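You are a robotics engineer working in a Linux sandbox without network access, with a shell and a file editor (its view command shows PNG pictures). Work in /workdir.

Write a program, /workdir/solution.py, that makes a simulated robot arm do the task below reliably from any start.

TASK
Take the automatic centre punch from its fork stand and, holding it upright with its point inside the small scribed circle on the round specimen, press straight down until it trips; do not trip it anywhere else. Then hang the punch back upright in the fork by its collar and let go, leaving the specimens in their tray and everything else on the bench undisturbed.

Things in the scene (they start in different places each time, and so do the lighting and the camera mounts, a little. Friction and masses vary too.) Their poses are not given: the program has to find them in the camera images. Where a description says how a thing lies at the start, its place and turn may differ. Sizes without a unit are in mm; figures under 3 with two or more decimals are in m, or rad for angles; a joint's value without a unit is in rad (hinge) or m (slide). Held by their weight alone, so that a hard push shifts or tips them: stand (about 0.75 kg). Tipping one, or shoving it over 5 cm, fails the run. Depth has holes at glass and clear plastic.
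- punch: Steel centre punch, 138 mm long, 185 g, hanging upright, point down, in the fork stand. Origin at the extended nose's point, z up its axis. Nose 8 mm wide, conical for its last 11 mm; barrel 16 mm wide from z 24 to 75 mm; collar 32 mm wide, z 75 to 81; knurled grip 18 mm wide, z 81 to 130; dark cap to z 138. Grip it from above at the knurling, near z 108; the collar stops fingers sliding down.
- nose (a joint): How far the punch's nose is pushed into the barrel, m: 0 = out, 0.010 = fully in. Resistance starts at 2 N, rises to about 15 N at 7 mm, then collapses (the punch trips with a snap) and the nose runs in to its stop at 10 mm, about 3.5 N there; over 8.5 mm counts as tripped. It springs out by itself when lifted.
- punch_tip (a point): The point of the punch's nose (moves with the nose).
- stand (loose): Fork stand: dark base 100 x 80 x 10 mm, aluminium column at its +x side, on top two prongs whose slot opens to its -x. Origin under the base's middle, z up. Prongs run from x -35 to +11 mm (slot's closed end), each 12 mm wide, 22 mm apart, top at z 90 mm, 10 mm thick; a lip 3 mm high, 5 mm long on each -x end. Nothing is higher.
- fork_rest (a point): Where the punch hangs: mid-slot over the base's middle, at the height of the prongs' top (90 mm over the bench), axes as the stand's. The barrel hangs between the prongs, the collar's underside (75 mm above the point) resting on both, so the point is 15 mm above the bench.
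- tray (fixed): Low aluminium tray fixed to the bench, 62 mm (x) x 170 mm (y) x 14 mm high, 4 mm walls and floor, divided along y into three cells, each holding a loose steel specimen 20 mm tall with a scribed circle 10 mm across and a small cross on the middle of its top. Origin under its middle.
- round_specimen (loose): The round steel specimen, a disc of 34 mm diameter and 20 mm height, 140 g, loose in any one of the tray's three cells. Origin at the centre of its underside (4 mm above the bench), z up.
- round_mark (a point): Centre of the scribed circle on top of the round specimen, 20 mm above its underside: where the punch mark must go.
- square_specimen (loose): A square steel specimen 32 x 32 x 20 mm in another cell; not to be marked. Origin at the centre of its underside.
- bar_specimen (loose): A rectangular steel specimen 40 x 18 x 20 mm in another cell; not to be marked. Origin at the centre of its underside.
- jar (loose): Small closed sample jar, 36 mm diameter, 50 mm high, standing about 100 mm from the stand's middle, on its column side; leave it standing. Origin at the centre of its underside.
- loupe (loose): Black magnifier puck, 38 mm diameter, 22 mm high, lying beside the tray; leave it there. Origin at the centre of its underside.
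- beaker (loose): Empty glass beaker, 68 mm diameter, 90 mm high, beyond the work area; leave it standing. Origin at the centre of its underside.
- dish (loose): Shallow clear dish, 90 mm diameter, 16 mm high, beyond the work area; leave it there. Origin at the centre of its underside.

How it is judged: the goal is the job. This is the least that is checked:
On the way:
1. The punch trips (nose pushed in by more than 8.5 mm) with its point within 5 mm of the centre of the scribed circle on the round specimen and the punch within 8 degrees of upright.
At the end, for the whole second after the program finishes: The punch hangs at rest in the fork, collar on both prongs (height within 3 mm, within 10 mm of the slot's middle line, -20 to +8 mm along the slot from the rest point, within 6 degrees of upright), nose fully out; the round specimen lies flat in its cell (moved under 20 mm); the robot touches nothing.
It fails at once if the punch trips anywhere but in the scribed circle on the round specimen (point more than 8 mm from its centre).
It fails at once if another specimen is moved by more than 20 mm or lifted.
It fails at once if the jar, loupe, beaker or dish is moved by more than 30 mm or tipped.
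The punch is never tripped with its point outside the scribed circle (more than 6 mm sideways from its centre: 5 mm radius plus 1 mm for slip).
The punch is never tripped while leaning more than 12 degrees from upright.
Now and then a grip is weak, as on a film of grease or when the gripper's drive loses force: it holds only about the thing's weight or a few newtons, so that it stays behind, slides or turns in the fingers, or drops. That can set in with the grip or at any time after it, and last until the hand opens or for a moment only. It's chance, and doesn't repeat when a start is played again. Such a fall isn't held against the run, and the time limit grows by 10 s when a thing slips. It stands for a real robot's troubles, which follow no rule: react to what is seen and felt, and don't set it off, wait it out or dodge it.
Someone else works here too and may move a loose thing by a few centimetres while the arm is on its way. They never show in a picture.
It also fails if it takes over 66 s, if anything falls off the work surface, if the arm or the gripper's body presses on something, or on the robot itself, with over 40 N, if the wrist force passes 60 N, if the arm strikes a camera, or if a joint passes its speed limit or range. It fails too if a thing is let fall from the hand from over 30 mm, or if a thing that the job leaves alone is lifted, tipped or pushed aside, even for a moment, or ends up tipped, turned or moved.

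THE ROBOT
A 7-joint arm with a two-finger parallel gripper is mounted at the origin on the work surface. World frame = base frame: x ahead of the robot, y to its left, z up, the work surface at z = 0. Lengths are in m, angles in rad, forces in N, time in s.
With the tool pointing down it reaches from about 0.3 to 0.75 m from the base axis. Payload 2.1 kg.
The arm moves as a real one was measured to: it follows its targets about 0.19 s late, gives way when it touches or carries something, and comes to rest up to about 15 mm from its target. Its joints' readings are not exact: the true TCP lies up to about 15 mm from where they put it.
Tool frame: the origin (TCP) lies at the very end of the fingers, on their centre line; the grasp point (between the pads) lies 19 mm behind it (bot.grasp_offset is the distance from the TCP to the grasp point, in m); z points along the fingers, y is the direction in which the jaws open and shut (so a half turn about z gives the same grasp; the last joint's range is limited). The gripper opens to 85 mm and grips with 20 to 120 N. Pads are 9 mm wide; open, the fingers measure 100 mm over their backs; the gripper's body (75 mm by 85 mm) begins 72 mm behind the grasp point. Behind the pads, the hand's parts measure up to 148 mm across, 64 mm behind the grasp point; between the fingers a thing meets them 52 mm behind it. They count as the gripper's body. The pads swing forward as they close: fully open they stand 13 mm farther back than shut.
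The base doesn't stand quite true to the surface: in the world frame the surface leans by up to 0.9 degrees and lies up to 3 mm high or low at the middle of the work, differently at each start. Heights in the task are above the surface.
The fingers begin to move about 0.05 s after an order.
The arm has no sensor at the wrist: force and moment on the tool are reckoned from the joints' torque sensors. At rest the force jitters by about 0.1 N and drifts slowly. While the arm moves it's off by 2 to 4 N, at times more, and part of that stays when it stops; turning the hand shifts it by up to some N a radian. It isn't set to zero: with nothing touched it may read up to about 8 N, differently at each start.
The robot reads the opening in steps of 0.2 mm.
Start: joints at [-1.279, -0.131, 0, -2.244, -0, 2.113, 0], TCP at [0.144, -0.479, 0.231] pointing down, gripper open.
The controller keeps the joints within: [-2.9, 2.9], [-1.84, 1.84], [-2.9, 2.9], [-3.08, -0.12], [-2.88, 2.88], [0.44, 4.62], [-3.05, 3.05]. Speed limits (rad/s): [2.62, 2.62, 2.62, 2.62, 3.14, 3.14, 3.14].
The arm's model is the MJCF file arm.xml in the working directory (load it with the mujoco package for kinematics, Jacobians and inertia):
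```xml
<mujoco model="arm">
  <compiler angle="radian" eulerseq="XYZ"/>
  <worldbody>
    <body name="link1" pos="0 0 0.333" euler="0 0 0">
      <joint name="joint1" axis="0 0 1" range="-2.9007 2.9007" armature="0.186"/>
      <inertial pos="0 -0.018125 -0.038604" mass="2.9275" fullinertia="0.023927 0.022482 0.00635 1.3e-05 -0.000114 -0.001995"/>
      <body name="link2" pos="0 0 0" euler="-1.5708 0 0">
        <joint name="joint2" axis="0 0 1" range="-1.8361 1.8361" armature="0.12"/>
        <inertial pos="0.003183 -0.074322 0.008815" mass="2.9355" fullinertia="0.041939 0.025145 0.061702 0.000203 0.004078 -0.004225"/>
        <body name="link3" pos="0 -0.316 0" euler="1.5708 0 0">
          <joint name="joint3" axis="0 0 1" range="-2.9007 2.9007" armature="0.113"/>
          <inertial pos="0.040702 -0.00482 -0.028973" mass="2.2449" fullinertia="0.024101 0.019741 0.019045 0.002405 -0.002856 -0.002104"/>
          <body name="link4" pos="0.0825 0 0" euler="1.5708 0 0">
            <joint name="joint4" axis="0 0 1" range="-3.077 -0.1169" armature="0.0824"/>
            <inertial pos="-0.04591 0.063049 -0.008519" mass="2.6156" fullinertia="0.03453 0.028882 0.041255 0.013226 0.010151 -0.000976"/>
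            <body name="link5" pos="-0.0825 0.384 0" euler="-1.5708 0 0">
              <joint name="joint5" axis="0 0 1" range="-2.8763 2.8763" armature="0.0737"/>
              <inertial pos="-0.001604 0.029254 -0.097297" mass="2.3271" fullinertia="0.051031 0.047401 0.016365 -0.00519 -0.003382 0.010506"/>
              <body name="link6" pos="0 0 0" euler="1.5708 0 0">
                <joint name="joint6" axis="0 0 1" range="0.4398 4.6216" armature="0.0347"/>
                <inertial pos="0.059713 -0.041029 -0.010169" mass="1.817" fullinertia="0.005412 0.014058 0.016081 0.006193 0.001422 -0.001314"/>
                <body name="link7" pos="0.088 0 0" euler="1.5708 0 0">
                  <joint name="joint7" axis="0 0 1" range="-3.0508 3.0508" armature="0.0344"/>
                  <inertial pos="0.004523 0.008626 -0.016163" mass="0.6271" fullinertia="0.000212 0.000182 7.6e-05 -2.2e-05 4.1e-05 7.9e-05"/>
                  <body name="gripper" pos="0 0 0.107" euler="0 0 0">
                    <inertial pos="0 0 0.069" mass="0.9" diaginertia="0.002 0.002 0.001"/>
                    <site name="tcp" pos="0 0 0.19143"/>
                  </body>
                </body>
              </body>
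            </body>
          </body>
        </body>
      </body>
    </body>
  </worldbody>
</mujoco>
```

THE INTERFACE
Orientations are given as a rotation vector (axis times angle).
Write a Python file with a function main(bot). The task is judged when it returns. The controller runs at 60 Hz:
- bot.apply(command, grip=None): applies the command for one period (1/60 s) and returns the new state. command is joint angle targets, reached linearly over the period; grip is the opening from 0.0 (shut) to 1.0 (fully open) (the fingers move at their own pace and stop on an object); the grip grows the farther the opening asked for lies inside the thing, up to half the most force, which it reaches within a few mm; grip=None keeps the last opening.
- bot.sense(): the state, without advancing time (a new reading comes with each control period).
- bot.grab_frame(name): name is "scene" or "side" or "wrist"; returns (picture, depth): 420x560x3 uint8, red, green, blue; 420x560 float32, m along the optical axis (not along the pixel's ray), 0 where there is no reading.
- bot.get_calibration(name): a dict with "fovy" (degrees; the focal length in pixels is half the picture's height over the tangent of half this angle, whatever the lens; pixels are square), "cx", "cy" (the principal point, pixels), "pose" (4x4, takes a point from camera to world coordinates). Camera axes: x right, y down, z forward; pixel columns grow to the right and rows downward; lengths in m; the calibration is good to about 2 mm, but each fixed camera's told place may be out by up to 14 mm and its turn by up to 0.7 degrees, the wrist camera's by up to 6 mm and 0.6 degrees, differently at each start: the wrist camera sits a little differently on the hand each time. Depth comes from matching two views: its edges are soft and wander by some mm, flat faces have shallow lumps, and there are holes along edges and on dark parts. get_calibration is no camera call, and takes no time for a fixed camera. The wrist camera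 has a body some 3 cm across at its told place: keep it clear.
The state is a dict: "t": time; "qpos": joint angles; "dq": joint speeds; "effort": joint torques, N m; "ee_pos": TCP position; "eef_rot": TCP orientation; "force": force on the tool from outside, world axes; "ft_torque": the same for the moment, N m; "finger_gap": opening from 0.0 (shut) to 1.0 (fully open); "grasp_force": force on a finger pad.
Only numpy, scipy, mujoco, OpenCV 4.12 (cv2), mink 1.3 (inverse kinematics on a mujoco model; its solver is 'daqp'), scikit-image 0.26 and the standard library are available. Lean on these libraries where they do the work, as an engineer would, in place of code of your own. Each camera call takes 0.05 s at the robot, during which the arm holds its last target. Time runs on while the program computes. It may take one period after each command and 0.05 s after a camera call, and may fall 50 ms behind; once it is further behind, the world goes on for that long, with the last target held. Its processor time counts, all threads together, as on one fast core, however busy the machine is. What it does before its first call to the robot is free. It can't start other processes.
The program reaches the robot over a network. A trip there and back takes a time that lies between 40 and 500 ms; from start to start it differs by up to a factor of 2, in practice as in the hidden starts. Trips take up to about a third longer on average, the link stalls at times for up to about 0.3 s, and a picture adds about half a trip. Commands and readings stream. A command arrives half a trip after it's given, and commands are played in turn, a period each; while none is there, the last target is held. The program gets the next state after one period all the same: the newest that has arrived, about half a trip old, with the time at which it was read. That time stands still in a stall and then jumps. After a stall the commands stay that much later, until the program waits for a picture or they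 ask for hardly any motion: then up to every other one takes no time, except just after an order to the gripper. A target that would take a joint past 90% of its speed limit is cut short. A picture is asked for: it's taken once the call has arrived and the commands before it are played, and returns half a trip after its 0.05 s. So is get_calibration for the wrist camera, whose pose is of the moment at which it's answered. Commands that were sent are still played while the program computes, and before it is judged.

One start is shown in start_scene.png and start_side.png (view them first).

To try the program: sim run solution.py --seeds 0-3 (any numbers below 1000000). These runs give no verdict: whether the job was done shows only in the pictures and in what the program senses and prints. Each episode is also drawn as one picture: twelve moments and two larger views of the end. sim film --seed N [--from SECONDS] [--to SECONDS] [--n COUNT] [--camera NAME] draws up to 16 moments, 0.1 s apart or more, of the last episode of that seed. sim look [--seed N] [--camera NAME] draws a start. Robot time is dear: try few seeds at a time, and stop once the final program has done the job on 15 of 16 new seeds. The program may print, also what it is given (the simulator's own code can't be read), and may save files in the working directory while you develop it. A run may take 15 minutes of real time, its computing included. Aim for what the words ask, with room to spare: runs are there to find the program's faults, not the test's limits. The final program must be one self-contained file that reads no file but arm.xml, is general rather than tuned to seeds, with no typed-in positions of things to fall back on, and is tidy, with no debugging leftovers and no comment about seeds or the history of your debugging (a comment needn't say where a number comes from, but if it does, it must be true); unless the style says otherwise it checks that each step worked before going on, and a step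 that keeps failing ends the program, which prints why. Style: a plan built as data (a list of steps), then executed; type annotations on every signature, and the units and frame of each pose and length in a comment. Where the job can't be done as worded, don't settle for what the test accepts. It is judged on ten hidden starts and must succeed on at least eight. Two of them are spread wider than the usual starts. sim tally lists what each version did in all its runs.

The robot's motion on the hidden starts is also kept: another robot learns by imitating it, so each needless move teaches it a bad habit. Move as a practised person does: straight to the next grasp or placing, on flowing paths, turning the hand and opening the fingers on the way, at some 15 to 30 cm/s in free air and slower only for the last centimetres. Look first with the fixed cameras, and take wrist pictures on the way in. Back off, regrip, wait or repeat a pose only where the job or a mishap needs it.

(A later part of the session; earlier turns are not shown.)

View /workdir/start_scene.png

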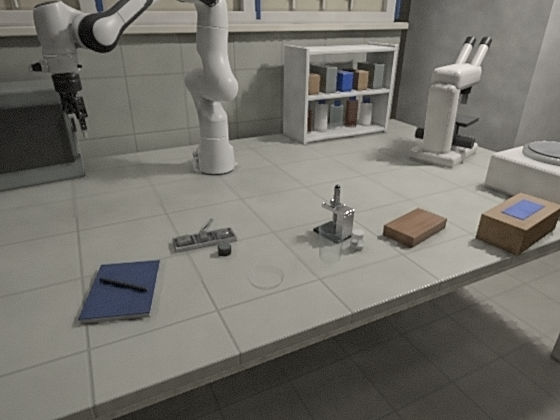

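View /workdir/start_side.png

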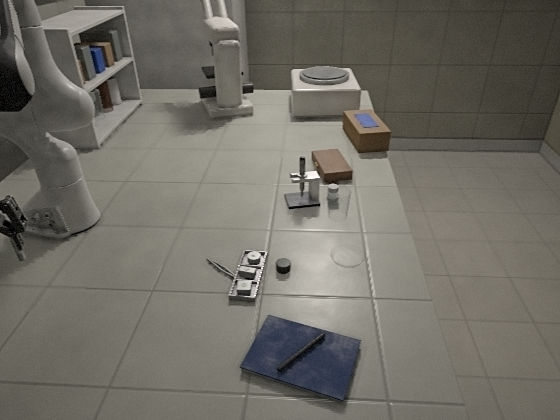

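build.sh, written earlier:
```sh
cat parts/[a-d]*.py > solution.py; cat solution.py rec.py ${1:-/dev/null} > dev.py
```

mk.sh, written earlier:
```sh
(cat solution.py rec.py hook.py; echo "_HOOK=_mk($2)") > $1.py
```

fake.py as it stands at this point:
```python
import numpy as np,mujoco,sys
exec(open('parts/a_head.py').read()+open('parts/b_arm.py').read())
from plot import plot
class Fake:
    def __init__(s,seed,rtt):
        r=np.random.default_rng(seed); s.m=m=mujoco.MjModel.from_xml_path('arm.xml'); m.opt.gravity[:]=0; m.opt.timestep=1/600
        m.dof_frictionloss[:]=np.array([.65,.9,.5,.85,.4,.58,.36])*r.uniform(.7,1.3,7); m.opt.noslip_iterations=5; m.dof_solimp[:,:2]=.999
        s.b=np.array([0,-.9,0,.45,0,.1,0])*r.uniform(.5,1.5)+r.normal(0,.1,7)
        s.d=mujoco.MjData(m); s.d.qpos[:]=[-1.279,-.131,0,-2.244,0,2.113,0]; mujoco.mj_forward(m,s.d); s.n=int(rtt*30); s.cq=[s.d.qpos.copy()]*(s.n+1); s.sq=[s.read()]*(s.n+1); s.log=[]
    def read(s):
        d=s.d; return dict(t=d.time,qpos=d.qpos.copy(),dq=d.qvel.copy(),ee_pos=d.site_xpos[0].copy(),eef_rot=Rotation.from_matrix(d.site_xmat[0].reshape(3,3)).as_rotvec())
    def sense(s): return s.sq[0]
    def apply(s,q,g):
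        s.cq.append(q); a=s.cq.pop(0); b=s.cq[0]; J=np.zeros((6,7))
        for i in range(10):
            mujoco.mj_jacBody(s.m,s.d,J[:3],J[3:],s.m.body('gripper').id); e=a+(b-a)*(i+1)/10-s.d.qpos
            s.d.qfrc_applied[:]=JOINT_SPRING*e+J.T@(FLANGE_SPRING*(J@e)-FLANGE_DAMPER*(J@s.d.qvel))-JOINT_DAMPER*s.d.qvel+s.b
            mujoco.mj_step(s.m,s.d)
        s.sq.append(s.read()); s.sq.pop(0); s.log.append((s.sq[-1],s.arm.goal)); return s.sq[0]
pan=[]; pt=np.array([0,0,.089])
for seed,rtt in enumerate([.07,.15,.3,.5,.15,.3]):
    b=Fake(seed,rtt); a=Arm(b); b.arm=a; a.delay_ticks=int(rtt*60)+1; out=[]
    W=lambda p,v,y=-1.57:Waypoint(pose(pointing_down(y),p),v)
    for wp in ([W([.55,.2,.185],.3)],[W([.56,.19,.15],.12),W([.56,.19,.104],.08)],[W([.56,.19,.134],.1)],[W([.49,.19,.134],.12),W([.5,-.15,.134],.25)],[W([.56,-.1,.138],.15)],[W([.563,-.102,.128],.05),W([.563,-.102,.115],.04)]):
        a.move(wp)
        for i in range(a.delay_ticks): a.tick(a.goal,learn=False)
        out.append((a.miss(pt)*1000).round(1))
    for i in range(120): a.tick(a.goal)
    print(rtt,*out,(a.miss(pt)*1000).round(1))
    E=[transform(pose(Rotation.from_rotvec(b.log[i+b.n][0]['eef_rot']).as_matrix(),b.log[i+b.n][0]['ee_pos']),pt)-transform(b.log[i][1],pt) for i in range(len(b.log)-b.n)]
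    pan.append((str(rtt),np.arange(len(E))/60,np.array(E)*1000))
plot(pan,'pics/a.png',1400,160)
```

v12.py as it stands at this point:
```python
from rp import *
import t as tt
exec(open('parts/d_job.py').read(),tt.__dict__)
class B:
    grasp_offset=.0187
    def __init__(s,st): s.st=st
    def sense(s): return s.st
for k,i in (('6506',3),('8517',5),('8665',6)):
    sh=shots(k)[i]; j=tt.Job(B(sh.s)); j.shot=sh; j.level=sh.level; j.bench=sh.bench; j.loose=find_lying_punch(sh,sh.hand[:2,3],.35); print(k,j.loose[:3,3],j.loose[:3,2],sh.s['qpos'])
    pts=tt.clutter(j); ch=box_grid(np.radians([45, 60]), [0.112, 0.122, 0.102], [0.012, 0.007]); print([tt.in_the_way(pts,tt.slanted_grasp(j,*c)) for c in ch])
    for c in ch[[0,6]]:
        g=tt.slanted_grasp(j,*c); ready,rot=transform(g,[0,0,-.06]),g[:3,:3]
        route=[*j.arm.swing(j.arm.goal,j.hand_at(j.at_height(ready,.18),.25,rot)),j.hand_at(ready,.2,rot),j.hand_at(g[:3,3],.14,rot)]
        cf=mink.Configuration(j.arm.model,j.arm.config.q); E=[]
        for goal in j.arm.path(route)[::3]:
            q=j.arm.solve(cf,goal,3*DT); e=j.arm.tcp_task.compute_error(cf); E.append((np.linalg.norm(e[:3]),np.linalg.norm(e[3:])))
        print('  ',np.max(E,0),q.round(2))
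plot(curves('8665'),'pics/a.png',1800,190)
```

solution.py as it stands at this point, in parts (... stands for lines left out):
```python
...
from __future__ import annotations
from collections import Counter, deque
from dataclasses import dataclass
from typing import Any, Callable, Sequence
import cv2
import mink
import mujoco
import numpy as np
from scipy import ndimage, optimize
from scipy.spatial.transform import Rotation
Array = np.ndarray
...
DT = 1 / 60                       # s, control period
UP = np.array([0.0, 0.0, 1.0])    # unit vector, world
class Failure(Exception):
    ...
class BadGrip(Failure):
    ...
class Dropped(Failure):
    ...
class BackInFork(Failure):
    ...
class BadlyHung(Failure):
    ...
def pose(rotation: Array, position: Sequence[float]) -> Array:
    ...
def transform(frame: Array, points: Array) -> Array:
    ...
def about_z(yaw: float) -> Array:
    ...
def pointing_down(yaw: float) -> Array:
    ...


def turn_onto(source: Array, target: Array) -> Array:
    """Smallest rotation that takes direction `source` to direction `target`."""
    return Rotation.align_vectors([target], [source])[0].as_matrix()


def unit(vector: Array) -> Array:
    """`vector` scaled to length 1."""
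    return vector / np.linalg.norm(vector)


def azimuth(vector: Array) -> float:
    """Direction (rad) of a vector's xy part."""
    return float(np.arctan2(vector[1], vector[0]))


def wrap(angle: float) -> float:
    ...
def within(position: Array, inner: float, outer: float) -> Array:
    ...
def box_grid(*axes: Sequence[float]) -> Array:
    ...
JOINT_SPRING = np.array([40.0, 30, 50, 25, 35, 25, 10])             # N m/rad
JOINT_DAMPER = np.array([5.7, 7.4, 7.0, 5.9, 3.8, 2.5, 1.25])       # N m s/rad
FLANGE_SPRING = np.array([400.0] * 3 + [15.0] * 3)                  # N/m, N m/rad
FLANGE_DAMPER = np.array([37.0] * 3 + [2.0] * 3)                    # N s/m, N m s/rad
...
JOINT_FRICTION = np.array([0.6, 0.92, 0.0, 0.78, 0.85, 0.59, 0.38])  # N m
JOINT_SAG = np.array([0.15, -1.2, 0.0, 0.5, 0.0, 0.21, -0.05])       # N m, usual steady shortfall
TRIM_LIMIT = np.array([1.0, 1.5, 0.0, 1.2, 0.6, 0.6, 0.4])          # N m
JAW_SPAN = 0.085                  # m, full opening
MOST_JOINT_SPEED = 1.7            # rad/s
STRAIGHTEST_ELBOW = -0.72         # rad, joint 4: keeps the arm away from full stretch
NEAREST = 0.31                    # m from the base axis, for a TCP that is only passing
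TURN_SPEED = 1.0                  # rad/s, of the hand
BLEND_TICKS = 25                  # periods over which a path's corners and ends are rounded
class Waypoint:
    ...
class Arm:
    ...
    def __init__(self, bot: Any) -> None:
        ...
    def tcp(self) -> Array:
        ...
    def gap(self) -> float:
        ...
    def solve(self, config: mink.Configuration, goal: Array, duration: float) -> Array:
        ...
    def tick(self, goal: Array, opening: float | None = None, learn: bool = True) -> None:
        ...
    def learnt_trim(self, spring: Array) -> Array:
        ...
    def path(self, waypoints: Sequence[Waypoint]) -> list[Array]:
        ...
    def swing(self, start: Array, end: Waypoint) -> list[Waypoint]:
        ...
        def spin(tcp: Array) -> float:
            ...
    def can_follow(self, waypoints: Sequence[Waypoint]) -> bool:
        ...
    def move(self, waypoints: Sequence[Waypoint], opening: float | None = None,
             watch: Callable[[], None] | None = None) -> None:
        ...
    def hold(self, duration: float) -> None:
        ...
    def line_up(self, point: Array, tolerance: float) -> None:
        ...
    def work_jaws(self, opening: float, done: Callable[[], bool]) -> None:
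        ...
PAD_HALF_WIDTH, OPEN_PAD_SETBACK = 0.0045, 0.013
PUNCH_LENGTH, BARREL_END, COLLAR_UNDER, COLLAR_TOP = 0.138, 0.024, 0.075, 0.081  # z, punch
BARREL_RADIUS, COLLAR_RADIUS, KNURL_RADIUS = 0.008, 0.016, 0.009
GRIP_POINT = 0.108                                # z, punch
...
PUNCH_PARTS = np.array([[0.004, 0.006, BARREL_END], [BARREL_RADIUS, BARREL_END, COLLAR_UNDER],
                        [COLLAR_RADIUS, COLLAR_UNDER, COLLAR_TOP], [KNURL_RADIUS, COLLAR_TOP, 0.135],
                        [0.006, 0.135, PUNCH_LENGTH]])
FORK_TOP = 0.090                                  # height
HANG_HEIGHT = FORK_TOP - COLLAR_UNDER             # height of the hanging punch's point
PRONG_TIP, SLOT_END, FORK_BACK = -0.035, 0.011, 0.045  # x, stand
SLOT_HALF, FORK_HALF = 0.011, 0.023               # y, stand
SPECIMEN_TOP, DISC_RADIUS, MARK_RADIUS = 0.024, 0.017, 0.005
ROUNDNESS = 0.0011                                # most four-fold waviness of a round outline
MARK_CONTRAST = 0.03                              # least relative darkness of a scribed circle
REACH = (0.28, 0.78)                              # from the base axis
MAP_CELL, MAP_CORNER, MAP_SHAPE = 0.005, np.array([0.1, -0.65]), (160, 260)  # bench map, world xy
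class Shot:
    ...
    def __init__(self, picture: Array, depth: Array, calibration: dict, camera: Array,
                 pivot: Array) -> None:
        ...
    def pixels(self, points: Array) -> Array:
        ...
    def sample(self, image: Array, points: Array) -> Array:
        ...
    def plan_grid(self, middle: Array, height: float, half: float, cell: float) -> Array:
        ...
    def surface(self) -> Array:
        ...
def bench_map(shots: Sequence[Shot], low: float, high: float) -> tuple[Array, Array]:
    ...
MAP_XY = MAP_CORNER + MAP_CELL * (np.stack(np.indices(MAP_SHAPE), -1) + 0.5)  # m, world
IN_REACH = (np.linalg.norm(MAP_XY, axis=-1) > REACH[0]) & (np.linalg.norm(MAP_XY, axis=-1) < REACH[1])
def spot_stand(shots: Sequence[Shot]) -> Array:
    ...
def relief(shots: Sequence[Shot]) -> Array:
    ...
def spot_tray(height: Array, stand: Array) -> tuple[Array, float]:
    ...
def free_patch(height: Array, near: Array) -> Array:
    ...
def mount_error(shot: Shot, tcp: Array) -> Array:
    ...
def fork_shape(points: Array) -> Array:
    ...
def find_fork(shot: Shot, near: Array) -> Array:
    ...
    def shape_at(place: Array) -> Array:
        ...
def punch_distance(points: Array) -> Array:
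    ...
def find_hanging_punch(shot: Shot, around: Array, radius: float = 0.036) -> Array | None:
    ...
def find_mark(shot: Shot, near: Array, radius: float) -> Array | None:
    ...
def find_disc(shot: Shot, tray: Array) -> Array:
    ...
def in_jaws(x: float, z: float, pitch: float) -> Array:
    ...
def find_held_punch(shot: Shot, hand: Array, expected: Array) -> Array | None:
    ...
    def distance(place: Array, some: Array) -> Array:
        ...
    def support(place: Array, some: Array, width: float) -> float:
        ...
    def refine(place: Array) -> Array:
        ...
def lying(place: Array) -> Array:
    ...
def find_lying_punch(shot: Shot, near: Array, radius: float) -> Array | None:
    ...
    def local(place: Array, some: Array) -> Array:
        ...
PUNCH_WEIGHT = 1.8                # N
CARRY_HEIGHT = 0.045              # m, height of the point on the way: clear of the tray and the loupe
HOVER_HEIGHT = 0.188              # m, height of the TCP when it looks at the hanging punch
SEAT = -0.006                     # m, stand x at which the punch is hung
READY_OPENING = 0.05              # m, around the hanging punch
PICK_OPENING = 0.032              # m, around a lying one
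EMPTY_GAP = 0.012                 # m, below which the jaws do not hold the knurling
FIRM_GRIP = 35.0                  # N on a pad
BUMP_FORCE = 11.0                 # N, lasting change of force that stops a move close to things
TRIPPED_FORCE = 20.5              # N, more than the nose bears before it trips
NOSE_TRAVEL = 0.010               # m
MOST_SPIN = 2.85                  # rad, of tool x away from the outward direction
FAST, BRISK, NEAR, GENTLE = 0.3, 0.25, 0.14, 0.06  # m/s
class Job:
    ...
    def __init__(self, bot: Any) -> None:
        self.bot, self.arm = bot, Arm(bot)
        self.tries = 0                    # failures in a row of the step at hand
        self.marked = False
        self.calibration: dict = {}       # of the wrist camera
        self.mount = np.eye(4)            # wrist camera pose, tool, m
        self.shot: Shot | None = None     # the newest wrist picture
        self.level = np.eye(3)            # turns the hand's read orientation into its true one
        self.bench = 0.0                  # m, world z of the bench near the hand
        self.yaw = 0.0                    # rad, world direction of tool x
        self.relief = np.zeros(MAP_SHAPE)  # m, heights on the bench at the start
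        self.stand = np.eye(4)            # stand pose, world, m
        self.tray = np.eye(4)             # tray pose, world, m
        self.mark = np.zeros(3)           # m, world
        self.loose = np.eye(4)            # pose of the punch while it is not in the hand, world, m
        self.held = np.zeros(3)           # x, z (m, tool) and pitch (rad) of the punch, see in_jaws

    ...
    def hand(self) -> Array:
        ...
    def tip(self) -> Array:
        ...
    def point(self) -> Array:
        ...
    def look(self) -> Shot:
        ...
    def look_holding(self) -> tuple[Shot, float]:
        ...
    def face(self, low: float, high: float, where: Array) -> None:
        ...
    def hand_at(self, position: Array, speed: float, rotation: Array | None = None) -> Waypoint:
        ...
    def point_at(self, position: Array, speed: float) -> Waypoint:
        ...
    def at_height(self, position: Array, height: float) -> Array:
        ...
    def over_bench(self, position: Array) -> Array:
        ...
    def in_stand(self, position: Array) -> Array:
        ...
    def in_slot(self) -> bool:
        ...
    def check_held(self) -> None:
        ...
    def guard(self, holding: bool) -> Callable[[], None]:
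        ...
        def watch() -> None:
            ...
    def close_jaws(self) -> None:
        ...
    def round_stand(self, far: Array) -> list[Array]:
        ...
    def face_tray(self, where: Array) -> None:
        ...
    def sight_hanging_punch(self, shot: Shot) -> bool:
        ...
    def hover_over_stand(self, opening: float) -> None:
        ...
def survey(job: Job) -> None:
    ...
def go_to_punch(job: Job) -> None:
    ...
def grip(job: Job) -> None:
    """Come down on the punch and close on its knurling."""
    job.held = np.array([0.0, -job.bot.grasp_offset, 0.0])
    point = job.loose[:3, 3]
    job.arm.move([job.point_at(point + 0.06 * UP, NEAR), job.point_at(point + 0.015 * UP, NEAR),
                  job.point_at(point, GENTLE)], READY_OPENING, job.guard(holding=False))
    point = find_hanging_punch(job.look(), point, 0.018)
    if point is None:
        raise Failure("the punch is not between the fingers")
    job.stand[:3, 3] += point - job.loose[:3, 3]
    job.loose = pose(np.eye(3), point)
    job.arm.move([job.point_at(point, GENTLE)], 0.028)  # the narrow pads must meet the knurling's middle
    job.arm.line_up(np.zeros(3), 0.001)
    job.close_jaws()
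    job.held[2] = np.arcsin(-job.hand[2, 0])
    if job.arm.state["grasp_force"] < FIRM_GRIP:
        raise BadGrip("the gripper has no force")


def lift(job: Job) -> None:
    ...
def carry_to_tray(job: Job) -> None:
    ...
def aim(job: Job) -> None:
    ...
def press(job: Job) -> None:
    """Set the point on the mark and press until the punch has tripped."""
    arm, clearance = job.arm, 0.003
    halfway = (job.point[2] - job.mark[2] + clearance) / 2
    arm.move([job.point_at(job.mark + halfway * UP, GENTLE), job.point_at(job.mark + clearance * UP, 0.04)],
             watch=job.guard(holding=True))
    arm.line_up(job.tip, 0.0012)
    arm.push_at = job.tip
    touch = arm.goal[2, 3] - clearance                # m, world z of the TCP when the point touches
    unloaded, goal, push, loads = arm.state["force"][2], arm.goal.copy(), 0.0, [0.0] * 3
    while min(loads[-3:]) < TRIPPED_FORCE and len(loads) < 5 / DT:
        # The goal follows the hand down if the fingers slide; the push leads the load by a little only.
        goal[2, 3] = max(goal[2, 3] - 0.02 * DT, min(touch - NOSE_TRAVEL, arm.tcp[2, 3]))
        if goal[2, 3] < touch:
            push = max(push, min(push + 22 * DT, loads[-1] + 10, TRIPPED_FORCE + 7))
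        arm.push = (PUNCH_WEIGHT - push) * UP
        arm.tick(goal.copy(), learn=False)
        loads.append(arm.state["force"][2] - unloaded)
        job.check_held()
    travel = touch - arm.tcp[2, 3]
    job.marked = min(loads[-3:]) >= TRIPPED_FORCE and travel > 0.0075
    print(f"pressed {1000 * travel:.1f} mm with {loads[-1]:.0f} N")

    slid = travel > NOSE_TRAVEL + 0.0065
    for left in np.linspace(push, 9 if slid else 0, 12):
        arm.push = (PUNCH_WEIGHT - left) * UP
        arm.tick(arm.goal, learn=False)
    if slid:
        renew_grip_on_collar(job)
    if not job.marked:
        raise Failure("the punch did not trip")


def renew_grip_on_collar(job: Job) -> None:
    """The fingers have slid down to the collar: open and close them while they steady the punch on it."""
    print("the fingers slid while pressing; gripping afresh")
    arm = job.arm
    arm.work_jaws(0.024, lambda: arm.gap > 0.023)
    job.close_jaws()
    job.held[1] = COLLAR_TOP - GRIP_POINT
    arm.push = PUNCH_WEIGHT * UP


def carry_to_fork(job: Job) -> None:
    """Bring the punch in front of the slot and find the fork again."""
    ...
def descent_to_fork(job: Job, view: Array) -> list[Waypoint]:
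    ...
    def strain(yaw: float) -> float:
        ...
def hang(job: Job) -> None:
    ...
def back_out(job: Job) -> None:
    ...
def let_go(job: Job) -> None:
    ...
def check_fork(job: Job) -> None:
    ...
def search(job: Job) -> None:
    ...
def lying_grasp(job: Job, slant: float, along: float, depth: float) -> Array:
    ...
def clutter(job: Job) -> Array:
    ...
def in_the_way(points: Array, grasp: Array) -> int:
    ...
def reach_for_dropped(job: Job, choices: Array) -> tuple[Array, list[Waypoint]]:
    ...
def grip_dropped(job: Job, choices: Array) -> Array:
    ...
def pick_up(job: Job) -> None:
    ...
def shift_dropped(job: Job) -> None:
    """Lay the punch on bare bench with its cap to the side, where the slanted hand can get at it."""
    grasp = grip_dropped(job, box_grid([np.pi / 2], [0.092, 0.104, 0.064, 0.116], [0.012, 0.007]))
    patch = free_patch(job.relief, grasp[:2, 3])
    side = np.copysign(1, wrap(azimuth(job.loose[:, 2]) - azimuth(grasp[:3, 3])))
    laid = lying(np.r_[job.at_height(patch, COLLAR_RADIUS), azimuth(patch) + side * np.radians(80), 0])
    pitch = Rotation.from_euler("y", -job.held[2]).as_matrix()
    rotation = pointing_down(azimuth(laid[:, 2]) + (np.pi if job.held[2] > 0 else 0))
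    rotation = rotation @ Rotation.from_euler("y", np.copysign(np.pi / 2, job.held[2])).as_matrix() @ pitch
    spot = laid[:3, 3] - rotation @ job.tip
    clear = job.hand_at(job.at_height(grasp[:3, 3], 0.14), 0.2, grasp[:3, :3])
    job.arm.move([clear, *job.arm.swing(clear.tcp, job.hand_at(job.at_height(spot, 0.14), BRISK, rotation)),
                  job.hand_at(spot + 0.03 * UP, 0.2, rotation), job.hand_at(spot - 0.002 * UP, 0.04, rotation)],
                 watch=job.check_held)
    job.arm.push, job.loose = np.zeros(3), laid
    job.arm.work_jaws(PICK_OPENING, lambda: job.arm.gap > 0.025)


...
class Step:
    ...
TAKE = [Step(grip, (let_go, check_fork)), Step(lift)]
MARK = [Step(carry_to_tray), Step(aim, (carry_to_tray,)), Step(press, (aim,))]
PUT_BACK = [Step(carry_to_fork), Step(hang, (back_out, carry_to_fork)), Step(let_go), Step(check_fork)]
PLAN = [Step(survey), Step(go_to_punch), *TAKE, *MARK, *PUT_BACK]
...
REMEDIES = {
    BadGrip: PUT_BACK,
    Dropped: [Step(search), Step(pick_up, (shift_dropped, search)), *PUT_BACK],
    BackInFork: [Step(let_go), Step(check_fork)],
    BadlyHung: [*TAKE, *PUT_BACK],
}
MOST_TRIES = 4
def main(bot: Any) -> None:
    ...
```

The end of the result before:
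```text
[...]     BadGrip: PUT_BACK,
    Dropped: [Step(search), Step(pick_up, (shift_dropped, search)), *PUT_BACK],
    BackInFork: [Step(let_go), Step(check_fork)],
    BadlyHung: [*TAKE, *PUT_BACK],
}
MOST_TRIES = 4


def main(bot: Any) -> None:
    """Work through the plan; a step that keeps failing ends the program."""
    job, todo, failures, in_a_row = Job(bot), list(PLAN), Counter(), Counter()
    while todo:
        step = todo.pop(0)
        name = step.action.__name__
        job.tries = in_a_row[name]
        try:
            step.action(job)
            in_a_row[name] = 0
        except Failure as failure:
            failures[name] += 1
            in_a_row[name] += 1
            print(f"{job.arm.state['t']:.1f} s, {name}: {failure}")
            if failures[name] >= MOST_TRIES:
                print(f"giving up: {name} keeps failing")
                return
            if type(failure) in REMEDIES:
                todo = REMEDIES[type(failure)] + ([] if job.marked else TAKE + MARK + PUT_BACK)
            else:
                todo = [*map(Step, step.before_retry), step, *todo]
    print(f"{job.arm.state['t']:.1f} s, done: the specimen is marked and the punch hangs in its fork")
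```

```bash
cd /workdir && python - <<'E'
import re
p='parts/a_head.py'; s=open(p).read()
s=s.replace('''def unit(vector: Array) -> Array:
    """`vector` scaled to length 1."""
    return vector / np.linalg.norm(vector)


''','')
open(p,'w').write(s)
p='parts/d_job.py'; s=open(p).read()
s=s.replace('''                  job.hand_at(spot + 0.03 * UP, 0.2, rotation), job.hand_at(spot - 0.002 * UP, 0.04, rotation)],
                 watch=job.check_held)''','''                  job.hand_at(spot + 0.03 * UP, 0.2, rotation),
                  job.hand_at(spot - 0.002 * UP, 0.04, rotation)], watch=job.check_held)''')
s=s.replace("    job.marked = min(loads[-3:])","    job.marked |= min(loads[-3:])")
s=s.replace('''    job.close_jaws()
    job.held[1] = COLLAR_TOP - GRIP_POINT
    arm.push = PUNCH_WEIGHT * UP
''','''    job.held[1] = COLLAR_TOP - GRIP_POINT
    try:
        job.close_jaws()
    finally:
        arm.push = PUNCH_WEIGHT * UP
''')
# align the attribute comments
a=s.index("        self.tries = 0"); b=s.index("\n    @property",a)
out=[]
for l in s[a:b].split("\n"):
    if "  # " in l:
        c,d=l.split("  # ",1); l=c.rstrip().ljust(43)+"# "+d
    out.append(l)
s=s[:a]+"\n".join(out)+s[b:]
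open(p,'w').write(s)
E
sh build.sh; grep -n "unit(" solution.py; awk 'length>110' solution.py; python - <<'E'
import ast,re
s=open('/workdir/solution.py').read(); t=ast.parse(s)
names=[]
for n in ast.walk(t):
    if isinstance(n,(ast.FunctionDef,ast.ClassDef)): names.append(n.name)
    if isinstance(n,ast.FunctionDef):
        if n.returns is None or any(a.annotation is None and a.arg!='self' for a in n.args.args): print('untyped',n.name)
for n in t.body:
    if isinstance(n,ast.Assign):
        for x in ast.walk(n.targets[0]):
            if isinstance(x,ast.Name): names.append(x.id)
for n in names:
    if len(re.findall(r'\b'+n+r'\b',s))<2: print('unused',n)
E
sh mk.sh d1 "'carry_to_tray',70,.021,14"; sim run d1.py --seeds 30-31
```

```text
unused main
seed 30: ran (37.25 s, 1.02 s of it while the program computed)
  peaks (forces smoothed over 0.04 s; joint_speed as a share of its limit): {'wrist_N': 24.43, 'joint_speed': 0.51}
  printed:
    INJECT 7.5833
    8.2 s, carry_to_tray: the punch has left the fingers
    the punch hangs at -8.1, 2.5, -0.2 mm from its rest
    pressed 12.4 mm with 22 N
    the punch hangs at -4.5, 0.8, -0.3 mm from its rest
    35.8 s, done: the specimen is marked and the punch hangs in its fork
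    data/r_1799215590_7366.pkl t=35.8
seed 31: ran (37.27 s, 0.97 s of it while the program computed)
  peaks (forces smoothed over 0.04 s; joint_speed as a share of its limit): {'wrist_N': 26.17, 'joint_speed': 0.38}
  printed:
    INJECT 8.1083
    8.8 s, carry_to_tray: the punch has left the fingers
    the punch hangs at -8.9, 1.3, 0.6 mm from its rest
    pressed 11.7 mm with 26 N
    the punch hangs at -4.9, 0.4, 0.7 mm from its rest
    35.8 s, done: the specimen is marked and the punch hangs in its fork
    data/r_1799215591_7472.pkl t=35.8
seed 30 drawn, picture: /workdir/pics/film_41_30.png
seed 31 drawn, picture: /workdir/pics/film_41_31.png
2 run
```

View /workdir/pics/film_41_30.png

```bash
cd /workdir && sim run solution.py --seeds 100-103
```

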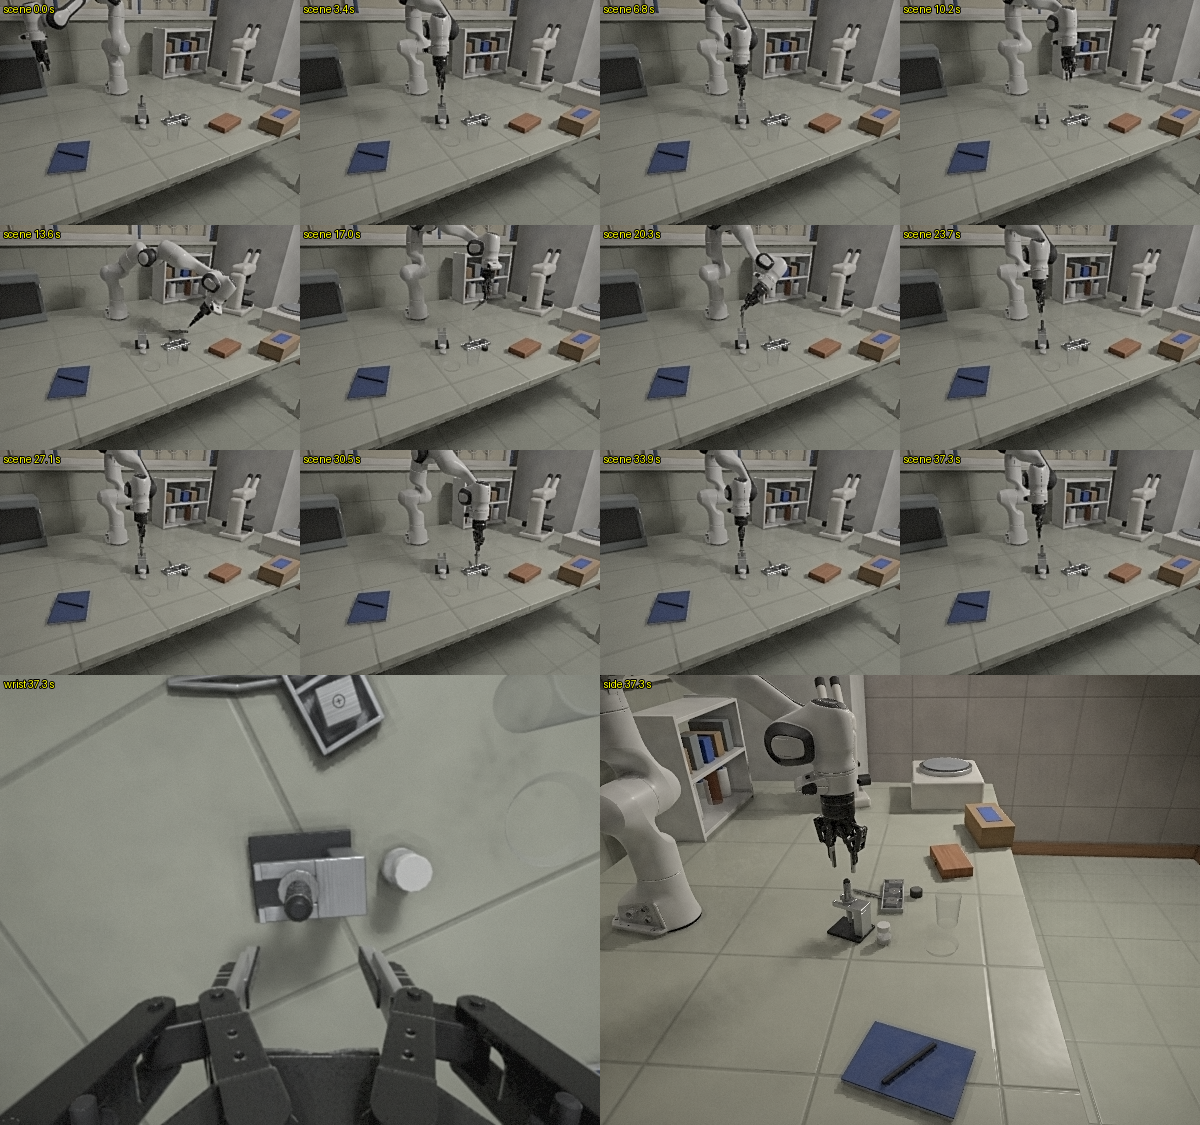

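```text
seed 100: ran (23.52 s, 0.59 s of it while the program computed)
  peaks (forces smoothed over 0.04 s; joint_speed as a share of its limit): {'wrist_N': 25.72, 'joint_speed': 0.33}
  printed:
    6.3 s, lift: the grip is weak, the punch is 33 mm out of place
    the punch hangs at -4.2, -1.6, 0.5 mm from its rest
    pressed 12.0 mm with 23 N
    the punch hangs at -5.5, -0.8, 0.4 mm from its rest
    22.1 s, done: the specimen is marked and the punch hangs in its fork
seed 101: ran (19.47 s, 0.52 s of it while the program computed)
  peaks (forces smoothed over 0.04 s; joint_speed as a share of its limit): {'wrist_N': 25.62, 'joint_speed': 0.31}
  printed:
    pressed 11.9 mm with 23 N
    the punch hangs at -3.8, -0.1, 0.4 mm from its rest
    18.1 s, done: the specimen is marked and the punch hangs in its fork
seed 102: ran (18.85 s, 0.46 s of it while the program computed)
  peaks (forces smoothed over 0.04 s; joint_speed as a share of its limit): {'wrist_N': 23.88, 'joint_speed': 0.4}
  printed:
    pressed 12.2 mm with 23 N
    the punch hangs at -4.3, -0.9, -0.0 mm from its rest
    17.5 s, done: the specimen is marked and the punch hangs in its fork
seed 103: ran (19.54 s, 0.5 s of it while the program computed)
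  peaks (forces smoothed over 0.04 s; joint_speed as a share of its limit): {'wrist_N': 25.47, 'joint_speed': 0.3}
  printed:
    pressed 12.7 mm with 22 N
    the punch hangs at -4.5, -1.0, -0.2 mm from its rest
    18.1 s, done: the specimen is marked and the punch hangs in its fork
seed 100 drawn, picture: /workdir/pics/film_45_100.png
seed 101 drawn, picture: /workdir/pics/film_45_101.png
seed 102 drawn, picture: /workdir/pics/film_45_102.png
seed 103 drawn, picture: /workdir/pics/film_45_103.png
4 run
```

View /workdir/pics/film_45_100.png

```bash
cd /workdir && sim run solution.py --seeds 104-109
```

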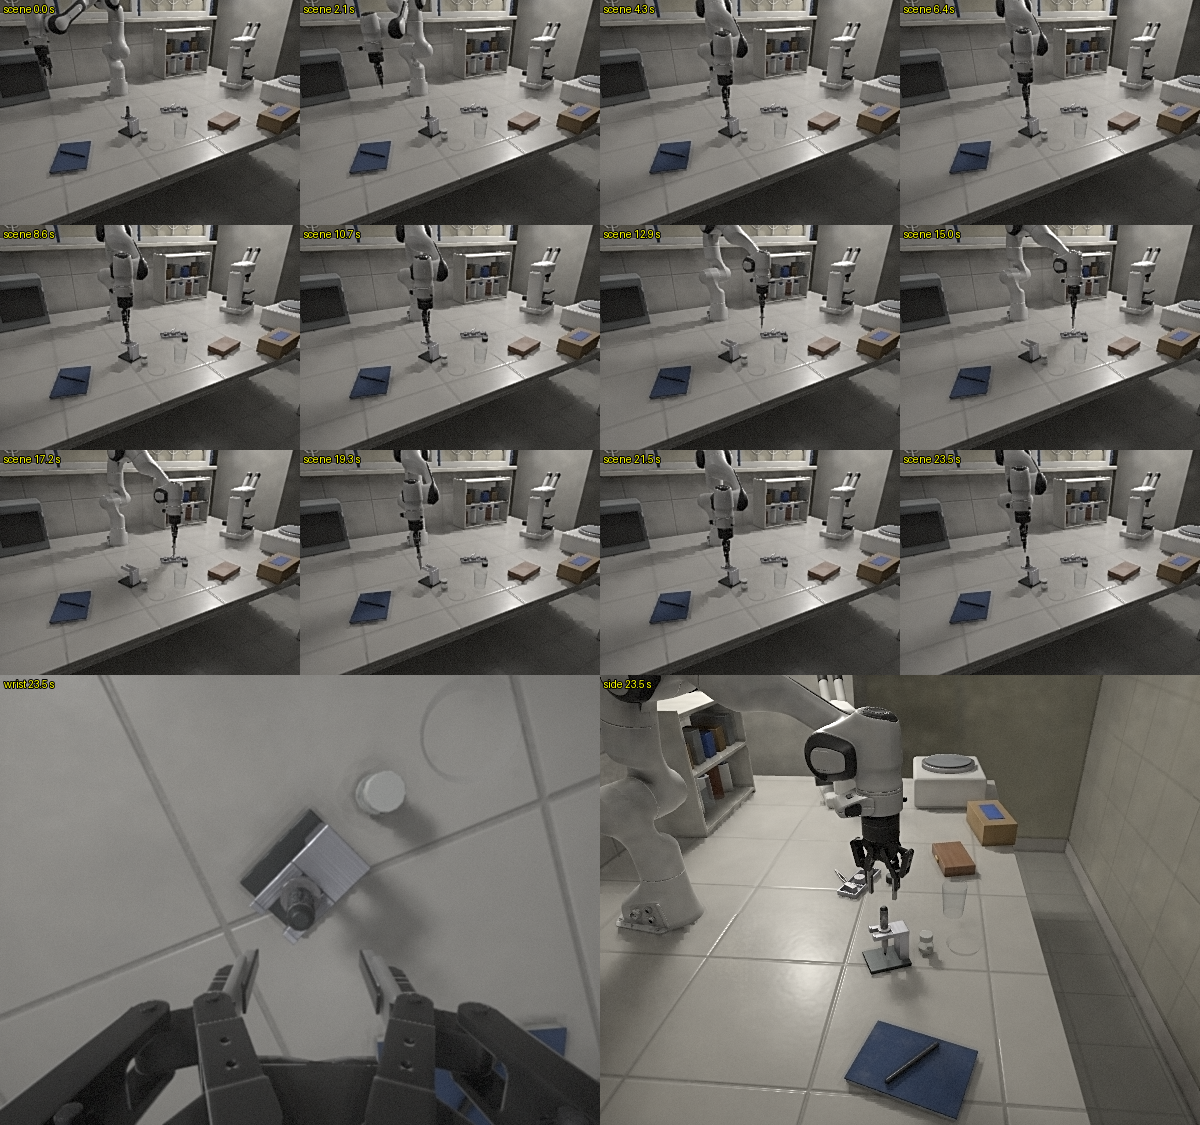

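```text
seed 104: ran (18.87 s, 0.44 s of it while the program computed)
  peaks (forces smoothed over 0.04 s; joint_speed as a share of its limit): {'wrist_N': 24.67, 'joint_speed': 0.34}
  printed:
    pressed 11.5 mm with 21 N
    the punch hangs at -4.8, -0.5, 0.9 mm from its rest
    17.5 s, done: the specimen is marked and the punch hangs in its fork
seed 105: ran (19.56 s, 0.46 s of it while the program computed)
  peaks (forces smoothed over 0.04 s; joint_speed as a share of its limit): {'wrist_N': 27.95, 'joint_speed': 0.34}
  printed:
    pressed 13.2 mm with 24 N
    the punch hangs at -4.7, -0.2, -1.0 mm from its rest
    18.2 s, done: the specimen is marked and the punch hangs in its fork
seed 106: ran (20.65 s, 0.47 s of it while the program computed)
  peaks (forces smoothed over 0.04 s; joint_speed as a share of its limit): {'wrist_N': 25.99, 'joint_speed': 0.32}
  printed:
    pressed 12.8 mm with 23 N
    the punch hangs at -4.9, -1.3, -0.4 mm from its rest
    19.3 s, done: the specimen is marked and the punch hangs in its fork
seed 107: ran (19.17 s, 0.44 s of it while the program computed)
  peaks (forces smoothed over 0.04 s; joint_speed as a share of its limit): {'wrist_N': 25.58, 'joint_speed': 0.28}
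  printed:
    pressed 12.1 mm with 23 N
    the punch hangs at -6.6, -0.7, 0.1 mm from its rest
    17.8 s, done: the specimen is marked and the punch hangs in its fork
seed 108: ran (18.24 s, 0.42 s of it while the program computed)
  peaks (forces smoothed over 0.04 s; joint_speed as a share of its limit): {'wrist_N': 24.72, 'joint_speed': 0.29}
  printed:
    pressed 16.4 mm with 24 N
    the punch hangs at -5.6, -0.9, 0.2 mm from its rest
    16.9 s, done: the specimen is marked and the punch hangs in its fork
seed 109: ran (20.17 s, 0.42 s of it while the program computed)
  peaks (forces smoothed over 0.04 s; joint_speed as a share of its limit): {'wrist_N': 24.91, 'joint_speed': 0.38}
  printed:
    pressed 12.7 mm with 23 N
    the punch hangs at -4.3, -0.6, -0.4 mm from its rest
    18.8 s, done: the specimen is marked and the punch hangs in its fork
seed 104 drawn, picture: /workdir/pics/film_51_104.png
seed 105 drawn, picture: /workdir/pics/film_51_105.png
seed 106 drawn, picture: /workdir/pics/film_51_106.png
seed 107 drawn, picture: /workdir/pics/film_51_107.png
seed 108 drawn, picture: /workdir/pics/film_51_108.png
seed 109 drawn, picture: /workdir/pics/film_51_109.png
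6 run
```

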